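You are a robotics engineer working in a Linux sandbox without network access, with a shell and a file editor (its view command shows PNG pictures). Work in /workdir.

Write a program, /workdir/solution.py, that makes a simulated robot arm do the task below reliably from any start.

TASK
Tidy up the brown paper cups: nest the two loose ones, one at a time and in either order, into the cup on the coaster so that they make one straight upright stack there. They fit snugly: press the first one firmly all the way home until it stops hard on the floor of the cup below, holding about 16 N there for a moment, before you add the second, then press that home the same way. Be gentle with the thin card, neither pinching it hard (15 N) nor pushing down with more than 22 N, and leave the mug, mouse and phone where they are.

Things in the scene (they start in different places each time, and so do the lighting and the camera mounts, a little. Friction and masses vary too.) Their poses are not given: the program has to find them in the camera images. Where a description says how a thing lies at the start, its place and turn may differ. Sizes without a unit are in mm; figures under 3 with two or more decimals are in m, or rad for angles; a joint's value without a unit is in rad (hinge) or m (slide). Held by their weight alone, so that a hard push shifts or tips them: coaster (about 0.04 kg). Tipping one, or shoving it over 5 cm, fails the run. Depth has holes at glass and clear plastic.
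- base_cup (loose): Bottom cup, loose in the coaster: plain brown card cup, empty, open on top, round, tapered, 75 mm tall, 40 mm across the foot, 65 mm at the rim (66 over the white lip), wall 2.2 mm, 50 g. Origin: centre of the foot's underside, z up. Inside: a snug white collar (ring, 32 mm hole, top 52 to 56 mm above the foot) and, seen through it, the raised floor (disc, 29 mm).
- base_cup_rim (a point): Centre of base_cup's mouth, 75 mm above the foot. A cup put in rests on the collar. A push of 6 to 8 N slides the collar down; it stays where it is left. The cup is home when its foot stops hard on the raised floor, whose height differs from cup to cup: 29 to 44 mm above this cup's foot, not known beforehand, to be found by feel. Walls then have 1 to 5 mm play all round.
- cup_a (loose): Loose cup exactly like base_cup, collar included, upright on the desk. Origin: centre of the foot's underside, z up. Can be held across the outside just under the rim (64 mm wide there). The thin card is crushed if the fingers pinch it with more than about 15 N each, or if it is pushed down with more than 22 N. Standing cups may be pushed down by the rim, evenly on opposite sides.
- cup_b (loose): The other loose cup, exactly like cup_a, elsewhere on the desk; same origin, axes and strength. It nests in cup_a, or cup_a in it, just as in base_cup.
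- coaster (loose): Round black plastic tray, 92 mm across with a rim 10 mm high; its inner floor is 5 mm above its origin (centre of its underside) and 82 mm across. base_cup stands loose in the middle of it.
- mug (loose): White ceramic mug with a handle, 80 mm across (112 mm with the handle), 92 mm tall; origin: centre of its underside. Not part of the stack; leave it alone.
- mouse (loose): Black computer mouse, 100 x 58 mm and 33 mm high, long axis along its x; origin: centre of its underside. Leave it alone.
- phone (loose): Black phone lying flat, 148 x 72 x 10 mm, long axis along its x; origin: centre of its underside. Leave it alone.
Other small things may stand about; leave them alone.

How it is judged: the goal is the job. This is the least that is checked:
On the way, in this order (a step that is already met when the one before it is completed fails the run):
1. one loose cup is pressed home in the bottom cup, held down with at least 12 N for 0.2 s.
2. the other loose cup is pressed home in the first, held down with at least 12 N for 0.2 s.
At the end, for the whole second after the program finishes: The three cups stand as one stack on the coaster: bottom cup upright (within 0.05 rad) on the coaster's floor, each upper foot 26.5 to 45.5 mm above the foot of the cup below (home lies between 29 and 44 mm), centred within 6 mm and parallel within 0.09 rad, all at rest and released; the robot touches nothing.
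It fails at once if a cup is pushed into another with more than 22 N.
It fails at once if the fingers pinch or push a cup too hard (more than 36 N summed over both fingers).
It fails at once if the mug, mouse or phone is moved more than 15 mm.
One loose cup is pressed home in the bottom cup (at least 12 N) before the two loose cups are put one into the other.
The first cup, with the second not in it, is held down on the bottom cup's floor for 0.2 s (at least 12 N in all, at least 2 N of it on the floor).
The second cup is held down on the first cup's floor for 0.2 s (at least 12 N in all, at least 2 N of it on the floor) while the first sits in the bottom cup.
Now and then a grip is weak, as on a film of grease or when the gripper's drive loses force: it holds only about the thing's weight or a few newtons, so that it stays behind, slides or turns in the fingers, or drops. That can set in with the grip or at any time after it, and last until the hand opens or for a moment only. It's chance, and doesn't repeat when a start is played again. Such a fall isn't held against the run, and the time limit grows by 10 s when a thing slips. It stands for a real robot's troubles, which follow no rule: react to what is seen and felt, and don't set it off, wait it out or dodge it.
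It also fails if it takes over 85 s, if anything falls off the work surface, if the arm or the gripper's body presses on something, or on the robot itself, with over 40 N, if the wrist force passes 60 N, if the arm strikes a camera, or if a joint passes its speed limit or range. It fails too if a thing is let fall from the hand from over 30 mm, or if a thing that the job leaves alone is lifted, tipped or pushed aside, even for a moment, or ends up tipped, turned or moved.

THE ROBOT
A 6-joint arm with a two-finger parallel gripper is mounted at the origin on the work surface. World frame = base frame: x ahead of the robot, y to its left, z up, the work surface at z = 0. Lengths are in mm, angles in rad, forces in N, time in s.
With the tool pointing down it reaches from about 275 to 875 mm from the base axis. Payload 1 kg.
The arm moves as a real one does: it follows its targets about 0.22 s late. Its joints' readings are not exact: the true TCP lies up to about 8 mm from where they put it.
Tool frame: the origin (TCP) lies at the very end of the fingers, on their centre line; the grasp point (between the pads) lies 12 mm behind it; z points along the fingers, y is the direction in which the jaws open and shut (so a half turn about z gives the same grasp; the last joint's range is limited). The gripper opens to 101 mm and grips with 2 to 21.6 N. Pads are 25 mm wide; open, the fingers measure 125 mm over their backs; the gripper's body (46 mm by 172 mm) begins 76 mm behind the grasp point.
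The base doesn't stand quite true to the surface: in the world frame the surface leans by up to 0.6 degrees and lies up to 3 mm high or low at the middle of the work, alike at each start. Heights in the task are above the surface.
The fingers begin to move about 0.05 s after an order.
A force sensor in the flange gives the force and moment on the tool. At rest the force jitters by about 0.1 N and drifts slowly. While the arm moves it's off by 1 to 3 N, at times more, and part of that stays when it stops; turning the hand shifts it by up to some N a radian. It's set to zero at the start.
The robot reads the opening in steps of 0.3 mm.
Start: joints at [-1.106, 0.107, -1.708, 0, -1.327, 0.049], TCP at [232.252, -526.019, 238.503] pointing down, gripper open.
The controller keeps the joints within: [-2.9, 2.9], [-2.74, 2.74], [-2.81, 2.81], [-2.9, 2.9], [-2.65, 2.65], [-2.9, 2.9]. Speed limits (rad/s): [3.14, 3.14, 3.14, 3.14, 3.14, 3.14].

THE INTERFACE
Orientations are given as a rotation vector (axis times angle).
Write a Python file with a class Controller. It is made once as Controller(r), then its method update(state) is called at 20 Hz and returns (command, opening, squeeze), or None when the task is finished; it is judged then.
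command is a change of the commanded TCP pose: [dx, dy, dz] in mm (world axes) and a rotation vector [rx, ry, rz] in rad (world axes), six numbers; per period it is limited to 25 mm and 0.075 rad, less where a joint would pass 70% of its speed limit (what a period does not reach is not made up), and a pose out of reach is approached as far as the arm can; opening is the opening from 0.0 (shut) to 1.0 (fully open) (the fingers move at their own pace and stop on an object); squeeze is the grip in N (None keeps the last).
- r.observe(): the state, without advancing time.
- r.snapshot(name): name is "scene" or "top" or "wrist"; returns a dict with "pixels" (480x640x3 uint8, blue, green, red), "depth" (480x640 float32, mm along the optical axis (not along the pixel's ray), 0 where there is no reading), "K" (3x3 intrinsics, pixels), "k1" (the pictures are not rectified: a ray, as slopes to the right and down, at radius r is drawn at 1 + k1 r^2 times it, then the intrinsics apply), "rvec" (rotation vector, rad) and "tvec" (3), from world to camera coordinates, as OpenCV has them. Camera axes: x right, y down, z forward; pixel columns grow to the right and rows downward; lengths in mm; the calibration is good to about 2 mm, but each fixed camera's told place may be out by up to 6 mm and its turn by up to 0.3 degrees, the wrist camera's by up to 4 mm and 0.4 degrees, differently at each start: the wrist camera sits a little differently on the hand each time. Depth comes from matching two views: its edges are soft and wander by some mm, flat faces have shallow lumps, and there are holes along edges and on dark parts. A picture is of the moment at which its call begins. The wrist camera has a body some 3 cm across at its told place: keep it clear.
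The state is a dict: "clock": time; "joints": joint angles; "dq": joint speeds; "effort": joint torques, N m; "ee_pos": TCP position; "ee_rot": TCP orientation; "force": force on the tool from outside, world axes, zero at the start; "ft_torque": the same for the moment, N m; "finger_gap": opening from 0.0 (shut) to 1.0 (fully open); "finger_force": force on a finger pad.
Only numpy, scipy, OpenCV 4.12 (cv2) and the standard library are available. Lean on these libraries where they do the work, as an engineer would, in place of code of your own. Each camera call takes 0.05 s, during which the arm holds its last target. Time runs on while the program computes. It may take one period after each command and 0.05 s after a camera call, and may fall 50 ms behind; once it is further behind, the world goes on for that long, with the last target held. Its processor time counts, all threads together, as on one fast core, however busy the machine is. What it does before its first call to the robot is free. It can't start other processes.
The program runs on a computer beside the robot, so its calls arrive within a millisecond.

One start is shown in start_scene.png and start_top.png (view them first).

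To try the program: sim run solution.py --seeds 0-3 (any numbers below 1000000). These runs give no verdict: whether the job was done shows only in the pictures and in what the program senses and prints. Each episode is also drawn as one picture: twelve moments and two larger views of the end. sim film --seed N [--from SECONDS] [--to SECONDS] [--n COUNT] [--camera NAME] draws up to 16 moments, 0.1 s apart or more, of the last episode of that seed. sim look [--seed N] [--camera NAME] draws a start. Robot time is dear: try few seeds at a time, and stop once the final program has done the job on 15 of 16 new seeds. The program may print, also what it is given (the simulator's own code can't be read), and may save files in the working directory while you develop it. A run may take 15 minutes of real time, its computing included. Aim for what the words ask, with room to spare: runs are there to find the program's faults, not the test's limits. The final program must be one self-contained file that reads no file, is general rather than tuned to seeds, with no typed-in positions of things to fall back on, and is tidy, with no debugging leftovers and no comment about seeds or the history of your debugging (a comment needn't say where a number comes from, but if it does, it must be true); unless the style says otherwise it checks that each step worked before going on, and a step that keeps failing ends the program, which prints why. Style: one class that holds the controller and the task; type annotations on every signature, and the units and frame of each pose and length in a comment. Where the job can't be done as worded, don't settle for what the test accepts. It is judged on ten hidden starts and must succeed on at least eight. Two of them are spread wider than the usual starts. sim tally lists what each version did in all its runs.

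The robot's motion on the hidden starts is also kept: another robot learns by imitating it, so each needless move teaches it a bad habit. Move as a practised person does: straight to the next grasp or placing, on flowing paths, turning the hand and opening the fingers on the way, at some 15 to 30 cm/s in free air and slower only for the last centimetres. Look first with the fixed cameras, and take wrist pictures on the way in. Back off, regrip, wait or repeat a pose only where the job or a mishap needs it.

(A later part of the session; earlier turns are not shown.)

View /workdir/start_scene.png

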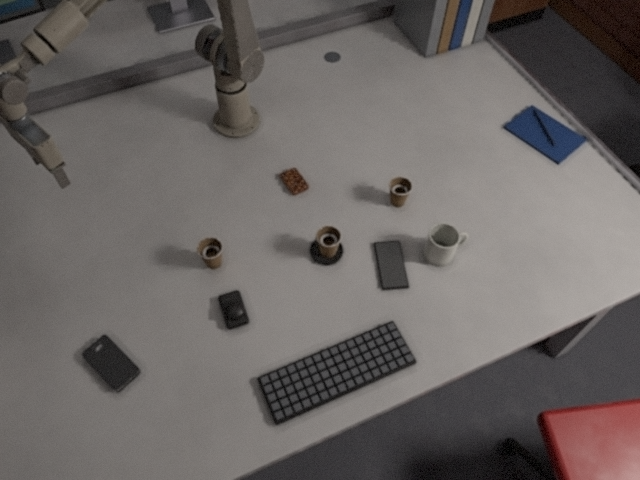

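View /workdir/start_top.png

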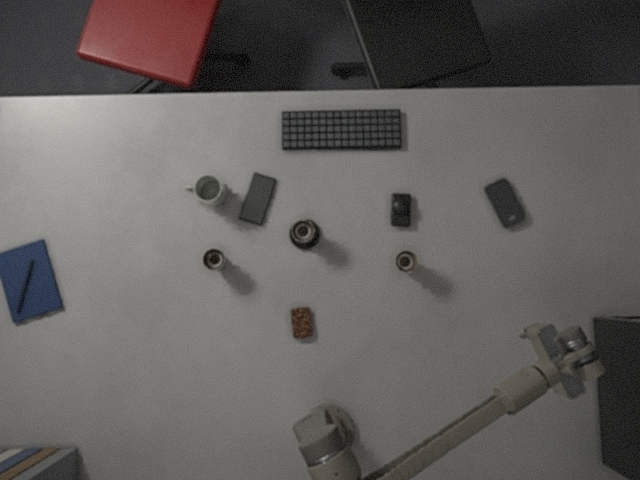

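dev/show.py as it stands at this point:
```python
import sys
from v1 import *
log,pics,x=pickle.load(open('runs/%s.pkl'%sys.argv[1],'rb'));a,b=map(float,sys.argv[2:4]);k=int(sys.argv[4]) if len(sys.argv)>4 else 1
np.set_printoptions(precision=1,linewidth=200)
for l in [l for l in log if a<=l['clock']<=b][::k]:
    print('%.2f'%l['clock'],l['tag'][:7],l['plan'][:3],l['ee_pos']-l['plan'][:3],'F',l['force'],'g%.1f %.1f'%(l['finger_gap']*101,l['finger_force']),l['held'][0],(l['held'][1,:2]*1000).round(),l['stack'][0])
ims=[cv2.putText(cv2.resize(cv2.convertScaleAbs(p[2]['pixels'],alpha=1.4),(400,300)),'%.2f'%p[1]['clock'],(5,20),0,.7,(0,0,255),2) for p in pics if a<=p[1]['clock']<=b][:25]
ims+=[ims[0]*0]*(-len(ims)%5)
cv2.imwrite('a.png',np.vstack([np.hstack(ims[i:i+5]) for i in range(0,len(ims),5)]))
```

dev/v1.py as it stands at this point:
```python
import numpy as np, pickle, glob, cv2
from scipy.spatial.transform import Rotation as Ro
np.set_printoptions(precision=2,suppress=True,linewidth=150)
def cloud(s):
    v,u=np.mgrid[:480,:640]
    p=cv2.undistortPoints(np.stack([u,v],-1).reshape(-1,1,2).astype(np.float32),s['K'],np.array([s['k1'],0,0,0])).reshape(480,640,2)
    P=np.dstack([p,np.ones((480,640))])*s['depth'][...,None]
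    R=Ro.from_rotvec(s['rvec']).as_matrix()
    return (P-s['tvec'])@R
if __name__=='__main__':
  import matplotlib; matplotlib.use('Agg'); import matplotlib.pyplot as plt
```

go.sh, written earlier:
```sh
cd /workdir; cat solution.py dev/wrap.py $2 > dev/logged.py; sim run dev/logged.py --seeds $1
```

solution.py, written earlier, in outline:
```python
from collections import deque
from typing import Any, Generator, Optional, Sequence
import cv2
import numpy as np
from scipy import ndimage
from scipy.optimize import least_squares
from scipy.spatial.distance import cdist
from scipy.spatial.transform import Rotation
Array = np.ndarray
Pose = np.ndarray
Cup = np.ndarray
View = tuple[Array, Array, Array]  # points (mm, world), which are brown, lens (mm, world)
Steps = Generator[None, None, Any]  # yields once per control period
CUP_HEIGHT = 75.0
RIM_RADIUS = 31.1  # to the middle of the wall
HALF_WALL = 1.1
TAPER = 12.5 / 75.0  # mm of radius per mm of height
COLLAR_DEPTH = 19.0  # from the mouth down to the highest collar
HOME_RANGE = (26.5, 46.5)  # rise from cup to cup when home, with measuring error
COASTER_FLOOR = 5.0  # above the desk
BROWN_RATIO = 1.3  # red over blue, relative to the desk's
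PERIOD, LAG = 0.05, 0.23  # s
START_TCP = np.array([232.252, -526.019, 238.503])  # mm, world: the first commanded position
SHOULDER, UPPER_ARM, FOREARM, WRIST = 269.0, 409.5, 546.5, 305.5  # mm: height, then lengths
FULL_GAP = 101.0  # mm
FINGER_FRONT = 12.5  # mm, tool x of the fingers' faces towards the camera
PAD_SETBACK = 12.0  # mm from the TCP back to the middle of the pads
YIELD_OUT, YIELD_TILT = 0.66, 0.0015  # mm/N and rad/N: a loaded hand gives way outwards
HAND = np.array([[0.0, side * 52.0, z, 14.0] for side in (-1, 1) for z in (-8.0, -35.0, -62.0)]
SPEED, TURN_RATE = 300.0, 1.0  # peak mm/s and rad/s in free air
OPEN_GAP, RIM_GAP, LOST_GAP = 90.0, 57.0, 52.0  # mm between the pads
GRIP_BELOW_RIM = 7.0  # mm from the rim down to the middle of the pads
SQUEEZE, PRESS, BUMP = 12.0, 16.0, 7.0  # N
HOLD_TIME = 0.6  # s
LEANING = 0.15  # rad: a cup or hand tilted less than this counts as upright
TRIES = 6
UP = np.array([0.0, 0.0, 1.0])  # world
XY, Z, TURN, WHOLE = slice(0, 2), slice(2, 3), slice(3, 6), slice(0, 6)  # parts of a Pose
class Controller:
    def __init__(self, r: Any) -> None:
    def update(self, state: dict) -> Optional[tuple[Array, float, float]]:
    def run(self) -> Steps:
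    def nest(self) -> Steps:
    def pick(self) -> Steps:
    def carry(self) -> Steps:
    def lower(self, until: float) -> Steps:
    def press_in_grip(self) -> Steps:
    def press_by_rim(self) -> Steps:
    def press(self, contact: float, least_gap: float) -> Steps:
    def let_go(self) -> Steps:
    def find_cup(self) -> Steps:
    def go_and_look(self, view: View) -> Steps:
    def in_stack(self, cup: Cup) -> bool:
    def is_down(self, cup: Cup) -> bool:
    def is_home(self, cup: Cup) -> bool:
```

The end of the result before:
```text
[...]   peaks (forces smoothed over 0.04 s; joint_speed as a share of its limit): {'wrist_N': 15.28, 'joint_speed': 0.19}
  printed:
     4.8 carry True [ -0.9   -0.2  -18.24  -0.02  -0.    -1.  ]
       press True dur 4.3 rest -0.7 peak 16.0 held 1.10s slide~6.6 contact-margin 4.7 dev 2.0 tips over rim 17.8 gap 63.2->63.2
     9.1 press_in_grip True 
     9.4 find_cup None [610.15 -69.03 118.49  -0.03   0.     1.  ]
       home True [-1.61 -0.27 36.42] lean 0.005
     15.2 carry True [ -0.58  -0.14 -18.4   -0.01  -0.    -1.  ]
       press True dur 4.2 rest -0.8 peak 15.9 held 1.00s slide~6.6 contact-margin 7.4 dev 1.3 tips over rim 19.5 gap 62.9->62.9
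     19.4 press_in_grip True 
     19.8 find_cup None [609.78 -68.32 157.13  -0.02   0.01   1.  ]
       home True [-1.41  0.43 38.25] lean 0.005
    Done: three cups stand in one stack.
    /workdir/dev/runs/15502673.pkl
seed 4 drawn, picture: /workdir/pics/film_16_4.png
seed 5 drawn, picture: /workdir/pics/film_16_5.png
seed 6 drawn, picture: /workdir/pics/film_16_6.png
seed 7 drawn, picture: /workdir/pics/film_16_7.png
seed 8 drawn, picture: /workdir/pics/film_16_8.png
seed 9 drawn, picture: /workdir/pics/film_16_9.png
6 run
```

```bash
cd /workdir/dev; python3 show.py 15478756 1.0 5.0 2; python3 - <<'E'
import pickle,numpy as np
np.set_printoptions(precision=2,suppress=True,linewidth=170)
log,p,x=pickle.load(open('runs/15478756.pkl','rb'))
for l in log[20:70:3]: print(l['clock'],l['cup'].ravel(),l['plan'])
E
```

View /workdir/dev/a.png

```text
1.00 pick [ 302.5 -409.4  191.6] [-25.9 -45.2  18.9] F [-1.6 -0.5  1.3] g90.1 0.0 [0. 0. 0.] [0. 0.] [546.5 -17.2  73.4]
1.10 pick [ 317.3 -384.6  181.7] [-27.7 -48.6  20.5] F [-1.6 -1.7  1.5] g90.1 0.0 [0. 0. 0.] [0. 0.] [546.5 -17.2  73.4]
1.20 pick [ 332.6 -359.2  171.5] [-28.9 -51.1  21.6] F [-1.9 -0.6  0.1] g90.1 0.0 [0. 0. 0.] [0. 0.] [546.5 -17.2  73.4]
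1.30 pick [ 348.1 -333.5  161.2] [-29.6 -52.6  22.3] F [-1.6 -0.4 -0. ] g90.1 0.0 [0. 0. 0.] [0. 0.] [546.5 -17.2  73.4]
1.40 pick [ 363.4 -308.   150.9] [-29.7 -53.2  22.6] F [-1.3 -2.7 -0.1] g90.1 0.0 [0. 0. 0.] [0. 0.] [546.5 -17.2  73.4]
1.50 pick [ 378.3 -283.2  141. ] [-29.3 -52.7  22.5] F [-2.9 -2.4 -0.1] g90.1 0.0 [0. 0. 0.] [0. 0.] [546.5 -17.2  73.4]
1.60 pick [ 392.6 -259.6  131.5] [-28.5 -51.3  22. ] F [-1.7 -1.5 -1. ] g90.1 0.0 [0. 0. 0.] [0. 0.] [546.5 -17.2  73.4]
1.70 pick [ 405.8 -237.6  122.6] [-27.1 -48.8  21.2] F [-3.1 -1.7 -0.7] g90.1 0.0 [0. 0. 0.] [0. 0.] [546.5 -17.2  73.4]
1.80 pick [ 417.8 -217.6  114.6] [-24.9 -45.7  20.4] F [-2.1 -3.2 -0.5] g90.1 0.0 [0. 0. 0.] [0. 0.] [546.5 -17.2  73.4]
1.90 pick [ 432.9 -192.6  104.6] [-27.1 -48.7  21.6] F [-2.4 -3.   0.1] g90.1 0.0 [0. 0. 0.] [0. 0.] [551.2 -15.   81. ]
2.05 pick [ 441.5 -179.4   99.4] [-20.1 -34.6  15.7] F [-2.3 -3.9  0.3] g90.1 0.0 [0. 0. 0.] [0. 0.] [551.2 -15.   81. ]
2.20 pick [ 451.6 -166.    94.6] [-15.8 -24.2  11.1] F [-3.  -2.7 -0.7] g90.1 0.0 [0. 0. 0.] [0. 0.] [551.2 -15.   80.9]
2.30 pick [ 454.2 -162.6   90.4] [-11.8 -15.8   9.9] F [-2.9 -4.   0.2] g90.1 0.0 [0. 0. 0.] [0. 0.] [551.2 -15.   80.9]
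2.45 pick [ 454.1 -162.3   77.8] [-3.3 -5.5 15.7] F [-2.6 -3.8  0.4] g90.1 0.0 [0. 0. 0.] [0. 0.] [551.2 -15.   80.9]
2.55 pick [ 454.  -162.1   67.9] [-0.3 -3.1 19.8] F [-3.1 -3.6  0.2] g90.1 0.0 [0. 0. 0.] [0. 0.] [551.2 -15.   80.9]
2.65 pick [ 453.9 -162.    60.1] [ 1.  -2.1 19.2] F [-2.5 -4.3  1. ] g90.1 0.0 [0. 0. 0.] [0. 0.] [551.2 -15.   80.9]
2.75 pick [ 453.9 -162.    56.9] [-0.2 -1.  12.3] F [-3.  -3.6 -0.5] g90.1 0.0 [0. 0. 0.] [0. 0.] [551.2 -15.   80.9]
2.85 pick [ 453.9 -162.    56.9] [-0.5 -0.5  5.6] F [-2.6 -3.6 -0. ] g90.1 0.0 [0. 0. 0.] [0. 0.] [551.2 -15.   80.9]
2.95 pick [ 453.9 -162.    56.9] [-0.2 -0.4  2.6] F [-2.1 -3.5 -0. ] g90.1 0.0 [0. 0. 0.] [0. 0.] [551.2 -15.   80.9]
3.05 pick [ 453.9 -162.    56.9] [ 0.2 -0.4  1.4] F [-2.7 -3.9 -0.1] g87.0 0.0 [0. 0. 0.] [0. 0.] [551.2 -15.   80.9]
3.15 pick [ 453.9 -162.    56.9] [ 0.3 -0.3  0.9] F [-3.  -3.5 -0. ] g74.4 0.0 [0. 0. 0.] [0. 0.] [551.2 -15.   80.9]
3.25 carry [ 453.9 -162.    56.9] [ 0.3 -0.2  0.7] F [-2.8 -3.8 -0.1] g64.4 12.0 [ -0.4   0.  -18.3] [-23.  -9.] [551.2 -15.   80.9]
3.35 carry [ 453.9 -162.    67.1] [ 0.3 -0.3 -9.6] F [-2.9 -4.2  0.3] g64.1 12.0 [ -0.4   0.  -18.3] [-23.  -9.] [551.2 -15.   80.9]
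3.45 carry [ 453.9 -162.    91.7] [ -2.5   0.7 -32.6] F [-3.  -4.5 -1.9] g64.1 12.0 [ -0.4   0.  -18.3] [-23.  -9.] [551.2 -15.   80.9]
3.60 carry [ 461.3 -150.6  135.1] [ -8.9 -10.5 -53.9] F [-3.5 -3.1 -1.1] g64.1 12.0 [ -0.5  -0.4 -18.4] [-18.  -7.] [551.2 -15.   80.6]
3.70 carry [ 472.8 -133.1  155. ] [-17.6 -25.2 -53.8] F [-2.8 -4.3 -1.8] g64.1 12.0 [ -0.5  -0.4 -18.4] [-18.  -7.] [551.2 -15.   80.6]
3.85 carry [495.5 -98.4 158.8] [-25.9 -42.8 -22. ] F [-2.4 -4.5 -0.5] g62.2 12.0 [ -0.9  -0.3 -17.9] [-16. -10.] [551.2 -15.   80.8]
3.95 carry [512.  -73.4 158.7] [-32.2 -52.4  -9.1] F [-4.3 -5.3  0.1] g62.2 12.0 [ -0.9  -0.3 -17.9] [-16. -10.] [551.2 -15.   80.8]
4.10 carry [534.4 -39.6 158.6] [-32.1 -51.   -2.5] F [-2.4 -3.5 -0.2] g62.2 12.0 [ -5.8  -0.4 -16.4] [-18. -51.] [547.7 -14.   81.8]
4.20 carry [545.8 -22.8 159.7] [-30.7 -46.8  -2.2] F [-3.5 -4.8 -0.2] g62.2 12.0 [ -5.8  -0.4 -16.4] [-18. -51.] [547.7 -14.   81.8]
4.30 carry [551.7 -14.  157.7] [-22.1 -32.6   0.2] F [-3.6 -3.3  0.3] g62.2 12.0 [ -5.8  -0.4 -16.4] [-18. -51.] [547.7 -14.   81.8]
4.40 carry [552.1 -13.5 147. ] [-11.1 -17.1  11. ] F [-0.9 -3.7  0.2] g62.2 12.0 [ -5.9  -0.4 -16.3] [-21. -53.] [547.2 -12.9  80.8]
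4.55 carry [551.9 -13.1 138.3] [-3.8 -6.  14.6] F [-2.9 -4.8 -0.3] g62.2 12.0 [ -5.9  -0.4 -16.3] [-21. -53.] [547.2 -12.9  80.8]
4.65 press_i [551.6 -12.6 130.3] [-1.2 -3.6 16.4] F [-2.3 -3.7 -0.9] g62.2 12.0 [ -5.9  -0.4 -16.3] [-21. -53.] [547.2 -12.9  80.8]
4.75 press_i [551.6 -12.5 125.7] [-0.  -2.1 13.8] F [-2.9 -3.7 -0.2] g62.2 12.0 [ -5.9  -0.4 -16.3] [-21. -53.] [547.2 -12.9  80.8]
4.85 press_i [551.6 -12.5 123.9] [-0.1 -1.2  9. ] F [-3.1 -3.8 -0.9] g62.2 12.0 [ -5.9  -0.4 -16.3] [-21. -53.] [547.2 -12.9  80.8]
4.95 press_i [551.6 -12.5 122.1] [-0.3 -0.7  6.4] F [-3.1 -3.6 -0.3] g62.2 12.0 [ -5.9  -0.4 -16.3] [-21. -53.] [547.2 -12.9  80.8]
1.2 [ 449.42 -165.1    68.54    0.      0.      1.  ] [ 332.64 -359.18  171.49    0.      0.     -0.65]
1.35 [ 449.42 -165.1    68.54    0.      0.      1.  ] [ 355.79 -320.71  156.04    0.      0.     -0.53]
1.5 [ 449.42 -165.1    68.54    0.      0.      1.  ] [ 378.33 -283.24  140.99    0.      0.     -0.41]
1.65 [ 449.42 -165.1    68.54    0.      0.      1.  ] [ 399.33 -248.36  126.98    0.      0.     -0.31]
1.8 [ 449.42 -165.1    68.54    0.      0.      1.  ] [ 417.83 -217.61  114.63    0.      0.     -0.21]
2.0 [ 454.15 -162.92   76.28   -0.02    0.01    1.  ] [ 437.26 -185.64  101.83    0.      0.     -0.12]
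2.2 [ 454.01 -162.28   76.22   -0.02    0.01    1.  ] [ 451.65 -166.04   94.61    0.      0.     -0.06]
2.35 [ 453.77 -161.88   75.9    -0.02    0.01    1.  ] [ 454.16 -162.37   82.62    0.      0.     -0.05]
2.55 [ 453.77 -161.88   75.9    -0.02    0.01    1.  ] [ 454.01 -162.1    67.93    0.      0.     -0.05]
2.7 [ 453.77 -161.88   75.9    -0.02    0.01    1.  ] [ 453.93 -161.96   57.75    0.      0.     -0.05]
2.85 [ 453.77 -161.88   75.9    -0.02    0.01    1.  ] [ 453.93 -161.96   56.9     0.      0.     -0.05]
3.0 [ 453.77 -161.88   75.9    -0.02    0.01    1.  ] [ 453.93 -161.96   56.9     0.      0.     -0.05]
3.15 [ 453.77 -161.88   75.9    -0.02    0.01    1.  ] [ 453.93 -161.96   56.9     0.      0.     -0.05]
3.3 [ 453.77 -161.88   75.9    -0.02    0.01    1.  ] [ 453.93 -161.96   59.65    0.      0.     -0.05]
3.45 [ 453.77 -161.88   75.9    -0.02    0.01    1.  ] [ 453.93 -161.96   91.66    0.      0.     -0.05]
3.65 [ 453.77 -161.88   75.64   -0.02    0.01    1.  ] [ 466.57 -142.59  146.71    0.      0.     -0.05]
3.85 [ 453.77 -161.88   75.86   -0.02    0.01    1.  ] [495.54 -98.42 158.77   0.     0.    -0.04]
```

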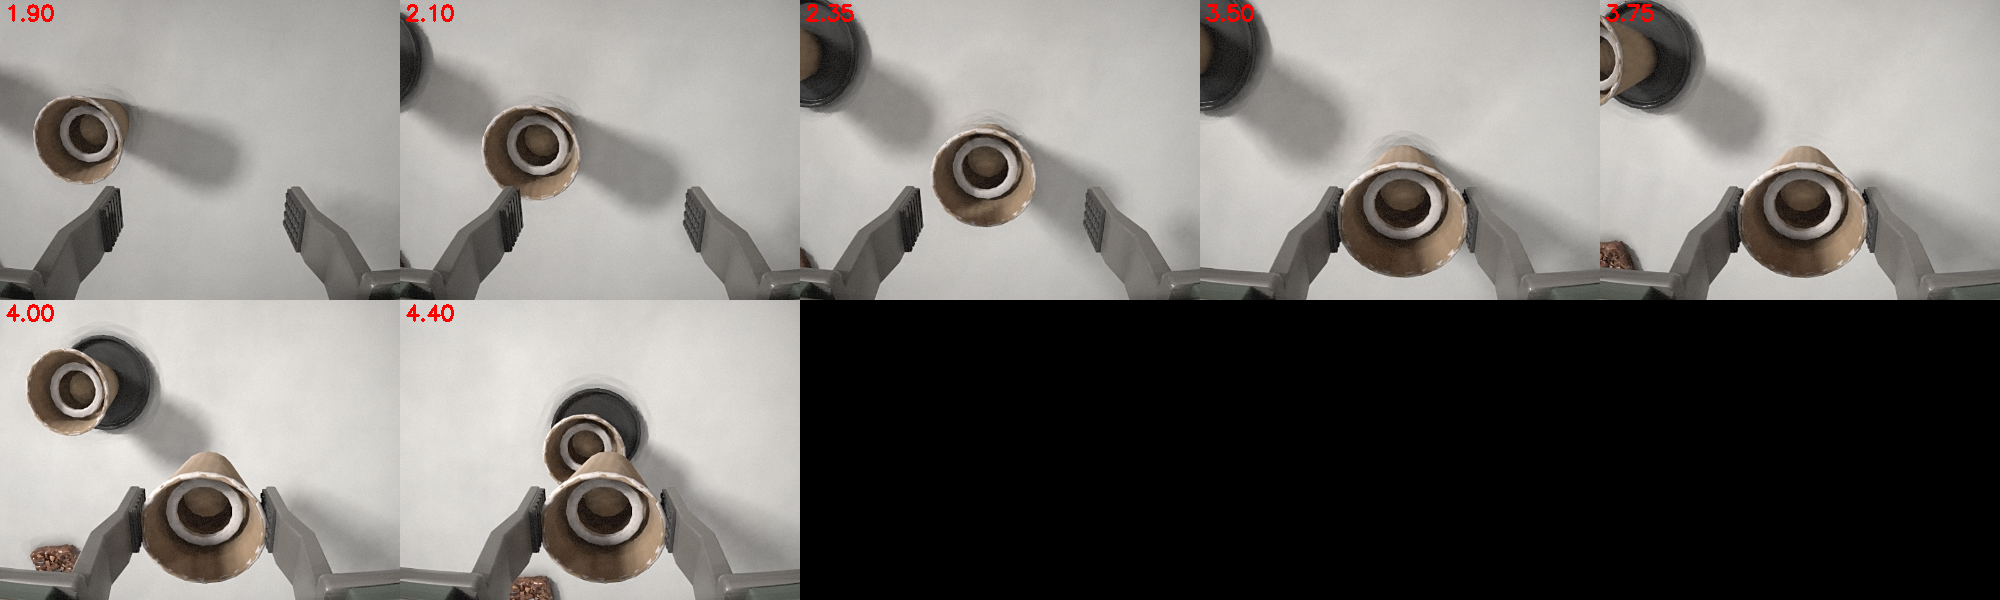

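```bash
cd /workdir/dev; python3 - <<'E'
import pickle,numpy as np,sys
sys.path.insert(0,'..');import solution as S
np.set_printoptions(precision=3,suppress=True,linewidth=170)
log,p,x=pickle.load(open('runs/15478756.pkl','rb'));c=S.Controller(None)
for l in [l for l in log if 4.5<l['clock']<10.3][::4]: c.state=l;print(l['clock'],c.measured(),l['force'],l['finger_gap']*101)
E
cat > f_drop.py <<'E'
def _fault(s,o):
    # first cup: dropped half way; second cup: grip weak while pressing
    n=len(s.waiting)
    if s.tag=='carry' and n==1 and not hasattr(s,'t0') and s.distance_to(s.cup)>70 and s.distance_to(s.stack)<190: s.t0=s.now();print('DROP',s.t0)
    if hasattr(s,'t0') and s.now()<s.t0+.2: return o[0],.72,o[2]
    if s.tag=='press_in_grip' and n==0: return o[0],o[1],2.
    return o
Controller.fault=_fault
E
bash go.sh 6-9 dev/f_drop.py
```

```text
4.55 [548.17  -19.126 152.953   0.039  -0.001  -0.027] [-2.89  -4.84  -0.281] 62.248243001786776
4.75 [551.559 -14.657 139.515   0.047  -0.001  -0.028] [-2.935 -3.704 -0.215] 62.248243001786776
4.95 [551.329 -13.227 128.524   0.05    0.001  -0.027] [-3.105 -3.637 -0.32 ] 62.248243001786776
5.15 [551.847 -12.754 123.876   0.05    0.     -0.027] [-2.509 -3.715  0.454] 62.248243001786776
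5.35 [551.747 -12.375 120.142   0.051   0.001  -0.026] [-2.7   -4.141  1.178] 62.248243001786776
5.55 [552.597 -12.281 117.459   0.051  -0.002  -0.027] [-1.479 -4.002 -0.55 ] 61.93543776057177
5.75 [552.779 -12.487 115.325   0.051  -0.002  -0.027] [-1.892 -4.139  5.367] 61.93543776057177
5.95 [552.011 -12.399 112.641   0.05   -0.001  -0.026] [-1.72  -3.808  6.009] 61.93543776057177
6.15 [551.107 -12.409 110.062   0.05    0.001  -0.026] [-1.475 -4.047  6.369] 61.93543776057177
6.35 [550.968 -12.408 107.291   0.05    0.002  -0.026] [-1.064 -4.274  6.127] 61.93543776057177
6.55 [551.462 -12.496 104.838   0.05    0.001  -0.026] [-1.615 -3.977  6.989] 61.93543776057177
6.75 [552.066 -12.487 103.118   0.05   -0.     -0.025] [-1.081 -4.633  8.202] 61.93543776057177
6.95 [552.26  -12.464 101.697   0.05   -0.001  -0.025] [-1.111 -3.294  9.04 ] 61.93543776057177
7.15 [552.106 -12.419 100.162   0.05   -0.     -0.025] [-1.666 -3.707  9.71 ] 61.93543776057177
7.35 [551.972 -12.369  98.854   0.05   -0.     -0.025] [-1.519 -3.623 10.282] 61.93543776057177
7.55 [551.884 -12.384  97.812   0.05    0.     -0.024] [-1.586 -3.417 10.861] 61.93543776057177
7.75 [552.248 -12.2    97.175   0.051  -0.001  -0.024] [-1.395 -3.46  11.68 ] 61.93543776057177
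7.95 [552.552 -12.054  96.891   0.051  -0.001  -0.024] [-1.615 -3.098 13.02 ] 61.93543776057177
8.15 [552.491 -12.039  96.855   0.051  -0.001  -0.024] [-1.439 -3.171 14.142] 61.93543776057177
8.35 [552.43  -12.053  96.813   0.051  -0.002  -0.024] [-1.019 -3.018 14.527] 61.93543776057177
8.55 [552.257 -12.05   96.849   0.051  -0.001  -0.023] [-0.92  -2.966 15.006] 61.93543776057177
8.75 [552.063 -12.078  96.816   0.051  -0.001  -0.023] [-0.403 -3.06  15.236] 61.93543776057177
8.95 [551.904 -12.084  96.798   0.051  -0.     -0.023] [-1.131 -2.867 15.651] 61.93543776057177
9.15 [551.806 -11.855  96.954   0.052  -0.     -0.024] [-1.236 -2.96   9.564] 61.93543776057177
9.35 [551.736 -11.802  97.149   0.052   0.     -0.026] [-1.357 -3.458  5.162] 61.93543776057177
9.55 [551.406 -12.181  97.173   0.051   0.001  -0.026] [-2.065 -3.431  4.022] 61.93543776057177
9.75 [549.939 -12.691  96.166   0.05    0.005  -0.026] [-2.077 -4.872  0.457] 65.06349017272186
9.95 [550.294 -12.891  96.497   0.049   0.004  -0.026] [-1.928 -4.63  -0.021] 87.89827278141752
10.2 [550.141 -12.479 107.013   0.051   0.005  -0.027] [-2.683 -4.076 -0.918] 90.08790946992256
seed 6: stopped at 31.72 s: the program stopped with an error, or used up its computing time (31.72 s, 0.22 s of it while the program computed)
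  peaks (forces smoothed over 0.04 s; joint_speed as a share of its limit): {'wrist_N': 15.84, 'joint_speed': 0.5}
  printed:
    Traceback (most recent call last):
      File "/workdir/dev/logged.py", line 876, in update
        _pk.dump((s.log,s.rr.pics,dict(desk=s.desk,mount_error=s.mount_error,clutter=s.clutter)),open(n,'wb'))
        ~~~~~~~~^^^^^^^^^^^^^^^^^^^^^^^^^^^^^^^^^^^^^^^^^^^^^^^^^^^^^^^^^^^^^^^^^^^^^^^^^^^^^^^^^^^^^^^^^^^^^^
    OSError: [Errno 27] File too large
    DROP 4.4083
     4.9 carry False [-2.14  2.52 22.95 -0.   -0.04 -1.  ]
     5.6 find_cup None [ 537.84 -144.06   32.82   -0.31   -0.94    0.15]
    5.6 s: the cup is not home; going on from where it is.
     11.8 carry True [ -7.08  -0.38 -14.37  -0.83   0.    -0.56]
     12.5 press_in_grip False 
     12.9 find_cup None [597.22  74.12 132.63  -0.02  -0.     1.  ]
    12.9 s: the cup is not home; going on from where it is.
       press True dur 4.2 rest 0.2 peak 15.8 held 1.10s slide~6.3 contact-margin 4.4 dev 1.7 tips over rim 37.1 gap 56.9->56.9
     18.9 press_by_rim True 
     19.1 find_cup None [598.77  74.24 120.34  -0.02  -0.01   1.  ]
       home True [-1.92  2.65 38.3 ] lean 0.008
     23.4 carry True [ -0.97  -0.36 -13.96  -0.    -0.    -1.  ]
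       press False dur 1.9 rest -0.5 peak 4.9 held 0.00s slide~4.3 contact-margin 7.9 dev 3.2 tips over rim 20.3 gap 62.9->61.0
     25.3 press_in_grip False 
     25.7 find_cup None [598.02  74.75 171.95  -0.01   0.     1.  ]
    25.7 s: the cup is not home; going on from where it is.
       press True dur 4.4 rest 0.0 peak 16.2 held 1.15s slide~6.2 contact-margin 4.6 dev 1.5 tips over rim 34.4 gap 56.9->56.9
     31.0 press_by_rim True 
     31.2 find_cup None [597.59  74.63 155.43  -0.02  -0.     1.  ]
       home True [-1.71 -0.05 35.63] lean 0.007
    Done: three cups stand in one stack.
    /workdir/dev/runs/15602326.pkl
seed 7: stopped at 32.45 s: the program stopped with an error, or used up its computing time (32.45 s)
  peaks (forces smoothed over 0.04 s; joint_speed as a share of its limit): {'wrist_N': 15.93, 'joint_speed': 0.58}
  printed:
    Traceback (most recent call last):
      File "/workdir/dev/logged.py", line 876, in update
        _pk.dump((s.log,s.rr.pics,dict(desk=s.desk,mount_error=s.mount_error,clutter=s.clutter)),open(n,'wb'))
        ~~~~~~~~^^^^^^^^^^^^^^^^^^^^^^^^^^^^^^^^^^^^^^^^^^^^^^^^^^^^^^^^^^^^^^^^^^^^^^^^^^^^^^^^^^^^^^^^^^^^^^
    OSError: [Errno 27] File too large
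     3.4 carry False [ -0.05  -0.13 -13.33  -0.02  -0.02  -1.  ]
     3.8 find_cup None [ 520.05 -267.75   76.74   -0.02    0.02    1.  ]
    3.8 s: the cup is not home; going on from where it is.
    DROP 6.3
     6.8 carry False [ -0.63  -0.27 -18.33  -0.02  -0.01  -1.  ]
     8.4 find_cup None [547.64  24.74  31.92   0.52   0.84   0.16]
    8.4 s: the cup is not home; going on from where it is.
     13.9 carry True [  6.07  -0.23 -14.44   0.83  -0.    -0.55]
     14.9 press_in_grip False 
     15.2 find_cup None [431.72  72.16 135.37  -0.02   0.01   1.  ]
    15.2 s: the cup is not home; going on from where it is.
       press True dur 3.2 rest 0.1 peak 15.6 held 0.90s slide~6.3 contact-margin 3.1 dev 2.2 tips over rim 45.0 gap 56.9->56.9
     20.4 press_by_rim True 
     20.6 find_cup None [430.87  75.25 123.02  -0.02  -0.     1.  ]
       home True [-2.94  3.76 44.54] lean 0.011
     25.1 carry True [ -0.14  -0.17 -18.25  -0.01   0.    -1.  ]
       press False dur 1.7 rest -0.1 peak 4.3 held 0.00s slide~4.0 contact-margin 7.0 dev 3.1 tips over rim 20.7 gap 64.1->62.2
     26.8 press_in_grip False 
     27.2 find_cup None [430.87  75.23 175.79  -0.02  -0.     1.  ]
    27.2 s: the cup is not home; going on from where it is.
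       press True dur 3.6 rest 0.0 peak 15.7 held 0.95s slide~6.3 contact-margin 2.8 dev 1.9 tips over rim 41.2 gap 56.9->56.9
     31.8 press_by_rim True 
     31.9 find_cup None [429.98  75.25 163.75  -0.03   0.     1.  ]
       home True [-1.67 -0.05 40.85] lean 0.015
    Done: three cups stand in one stack.
    /workdir/dev/runs/15600254.pkl
seed 8: stopped at 29.10 s: the program stopped with an error, or used up its computing time (29.1 s)
  peaks (forces smoothed over 0.04 s; joint_speed as a share of its limit): {'wrist_N': 15.74, 'joint_speed': 0.54}
  printed:
    Traceback (most recent call last):
      File "/workdir/dev/logged.py", line 876, in update
        _pk.dump((s.log,s.rr.pics,dict(desk=s.desk,mount_error=s.mount_error,clutter=s.clutter)),open(n,'wb'))
        ~~~~~~~~^^^^^^^^^^^^^^^^^^^^^^^^^^^^^^^^^^^^^^^^^^^^^^^^^^^^^^^^^^^^^^^^^^^^^^^^^^^^^^^^^^^^^^^^^^^^^^
    OSError: [Errno 27] File too large
    DROP 3.95
     4.4 carry False [ -0.69  -0.15 -18.18  -0.02  -0.    -1.  ]
     5.0 find_cup None [531.49  25.86  33.51   0.61   0.78   0.16]
    5.0 s: the cup is not home; going on from where it is.
     10.4 carry True [ 9.91 -0.15 -9.78  0.78  0.04 -0.63]
     11.4 press_in_grip False 
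     11.8 find_cup None [449.26  64.43 137.26  -0.02   0.     1.  ]
    11.8 s: the cup is not home; going on from where it is.
       press True dur 3.6 rest -0.2 peak 16.1 held 1.00s slide~6.4 contact-margin 4.8 dev 2.0 tips over rim 42.0 gap 56.9->56.9
     17.2 press_by_rim True 
     17.4 find_cup None [449.71  67.72 123.23  -0.03   0.     1.  ]
       home True [-1.71  3.34 43.44] lean 0.012
     21.3 carry True [ -1.06  -0.02 -18.24  -0.02   0.    -1.  ]
       press False dur 1.7 rest -0.7 peak 5.5 held 0.00s slide~4.8 contact-margin 2.7 dev 3.7 tips over rim 21.0 gap 62.6->60.4
     22.9 press_in_grip False 
     23.4 find_cup None [448.63  67.41 176.9   -0.02   0.     1.  ]
    23.4 s: the cup is not home; going on from where it is.
       press True dur 4.1 rest -0.1 peak 16.0 held 0.95s slide~6.3 contact-margin 4.5 dev 1.7 tips over rim 34.1 gap 56.9->56.9
     28.4 press_by_rim True 
     28.6 find_cup None [447.99  67.26 158.41  -0.04   0.     1.  ]
       home True [-2.49 -0.21 35.52] lean 0.019
    Done: three cups stand in one stack.
    /workdir/dev/runs/15613011.pkl
seed 9: stopped at 34.81 s: the program stopped with an error, or used up its computing time (34.81 s, 0.91 s of it while the program computed)
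  peaks (forces smoothed over 0.04 s; joint_speed as a share of its limit): {'wrist_N': 7.04, 'joint_speed': 0.7}
  printed:
    Traceback (most recent call last):
      File "/workdir/dev/logged.py", line 876, in update
        _pk.dump((s.log,s.rr.pics,dict(desk=s.desk,mount_error=s.mount_error,clutter=s.clutter)),open(n,'wb'))
        ~~~~~~~~^^^^^^^^^^^^^^^^^^^^^^^^^^^^^^^^^^^^^^^^^^^^^^^^^^^^^^^^^^^^^^^^^^^^^^^^^^^^^^^^^^^^^^^^^^^^^^
    OSError: [Errno 27] File too large
    DROP 3.7
     7.0 carry False [18.78 -3.73 35.97  0.9  -0.16  0.4 ]
     11.6 go_and_look None 
     11.9 find_cup None [ 493.98 -249.59   31.8    -0.65   -0.74    0.15]
    11.9 s: the cup is not home; going on from where it is.
     17.9 carry True [-24.99  -1.5  -19.74  -0.95  -0.12  -0.3 ]
     18.0 press_in_grip False 
     20.5 go_and_look None 
     20.9 find_cup None [644.56 137.5   31.86   0.26   0.95   0.17]
    20.9 s: the cup is not home; going on from where it is.
     23.7 pick False 
     24.6 find_cup None [665.28 123.85  29.77   0.58   0.79   0.18]
    24.6 s: the cup is not home; going on from where it is.
     26.8 pick False 
     27.7 find_cup None [632.34 134.92  29.35   0.19   0.97   0.17]
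    27.7 s: the cup is not home; going on from where it is.
     30.1 carry False [-17.08  -0.14  -8.07   0.61  -0.    -0.79]
     31.5 find_cup None [553.81 138.14  28.98  -0.28   0.95   0.16]
    31.5 s: the cup is not home; going on from where it is.
     33.6 pick False 
     34.8 find_cup None [588.23 141.16  29.05   0.06   0.99   0.15]
    34.8 s: the cup is not home; going on from where it is.
    Stopped: a cup was still not home after 6 tries.
    /workdir/dev/runs/15627600.pkl
seed 6 drawn, picture: /workdir/pics/film_20_6.png
seed 7 drawn, picture: /workdir/pics/film_20_7.png
seed 8 drawn, picture: /workdir/pics/film_20_8.png
seed 9 drawn, picture: /workdir/pics/film_20_9.png
4 run
```

```bash
cd /workdir/dev; python3 - <<'E'
import pickle,numpy as np,sys
np.set_printoptions(precision=3,suppress=True,linewidth=170)
log,p,x=pickle.load(open('runs/15478756.pkl','rb'))
for l in [l for l in log if 14.5<l['clock']<16.5][::4]: print(l['clock'],l['stack'].ravel())
E
ls -la runs; cd ..; sim film --seed 9 --from 3.5 --to 19 --n 16 --camera wrist; sim film --seed 9 --from 11 --to 34 --n 16 --camera scene
```

```text
14.55 [545.757 -13.86  118.269  -0.013   0.055   0.998]
14.8 [545.757 -13.86  118.269  -0.013   0.055   0.998]
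15.05 [545.757 -13.86  118.481  -0.013   0.055   0.998]
15.25 [545.757 -13.86  118.481  -0.013   0.055   0.998]
15.5 [545.757 -13.86  118.68   -0.013   0.055   0.998]
15.75 [545.553 -12.873 118.902  -0.004   0.048   0.999]
16.0 [545.988 -13.443 118.988  -0.004   0.047   0.999]
16.25 [546.794 -13.597 119.587   0.026   0.051   0.998]
16.45 [546.794 -13.597 119.587   0.026   0.051   0.998]
total 535228
drwxr-xr-x 2 agent agent     4096 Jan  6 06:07 .
drwxr-xr-x 4 agent agent     4096 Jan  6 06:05 ..
-rw-r--r-- 1 agent agent 45498981 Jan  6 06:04 15456070.pkl
-rw-r--r-- 1 agent agent 47680728 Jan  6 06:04 15459693.pkl
-rw-r--r-- 1 agent agent 45542701 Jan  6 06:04 15459777.pkl
-rw-r--r-- 1 agent agent 47717069 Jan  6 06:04 15478756.pkl
-rw-r--r-- 1 agent agent 43346978 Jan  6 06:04 15494034.pkl
-rw-r--r-- 1 agent agent 49835611 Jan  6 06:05 15502673.pkl
-rw-r--r-- 1 agent agent 67108864 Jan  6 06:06 15600254.pkl
-rw-r--r-- 1 agent agent 67108864 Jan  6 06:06 15602326.pkl
-rw-r--r-- 1 agent agent 67108864 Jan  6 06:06 15613011.pkl
-rw-r--r-- 1 agent agent 67108864 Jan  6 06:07 15627600.pkl
picture: /workdir/pics/part_0_9.png
picture: /workdir/pics/part_1_9.png
```

View /workdir/pics/part_0_9.png

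View /workdir/pics/part_1_9.png

```bash
cd /workdir/dev; python3 - <<'E'
from v1 import *
log,p,x=pickle.load(open('runs/15478756.pkl','rb'))
ims=[cv2.putText(cv2.convertScaleAbs(q[2]['pixels'],alpha=1.2),'%.2f'%q[1]['clock'],(5,20),0,.7,(0,0,255),2) for q in p if 9<q[1]['clock']<11 or q[1]['clock']>15.5]
ims+=[ims[0]*0]*(-len(ims)%3)
cv2.imwrite('a.png',np.vstack([np.hstack(ims[i:i+3]) for i in range(0,len(ims),3)]))
E
```

View /workdir/dev/a.png

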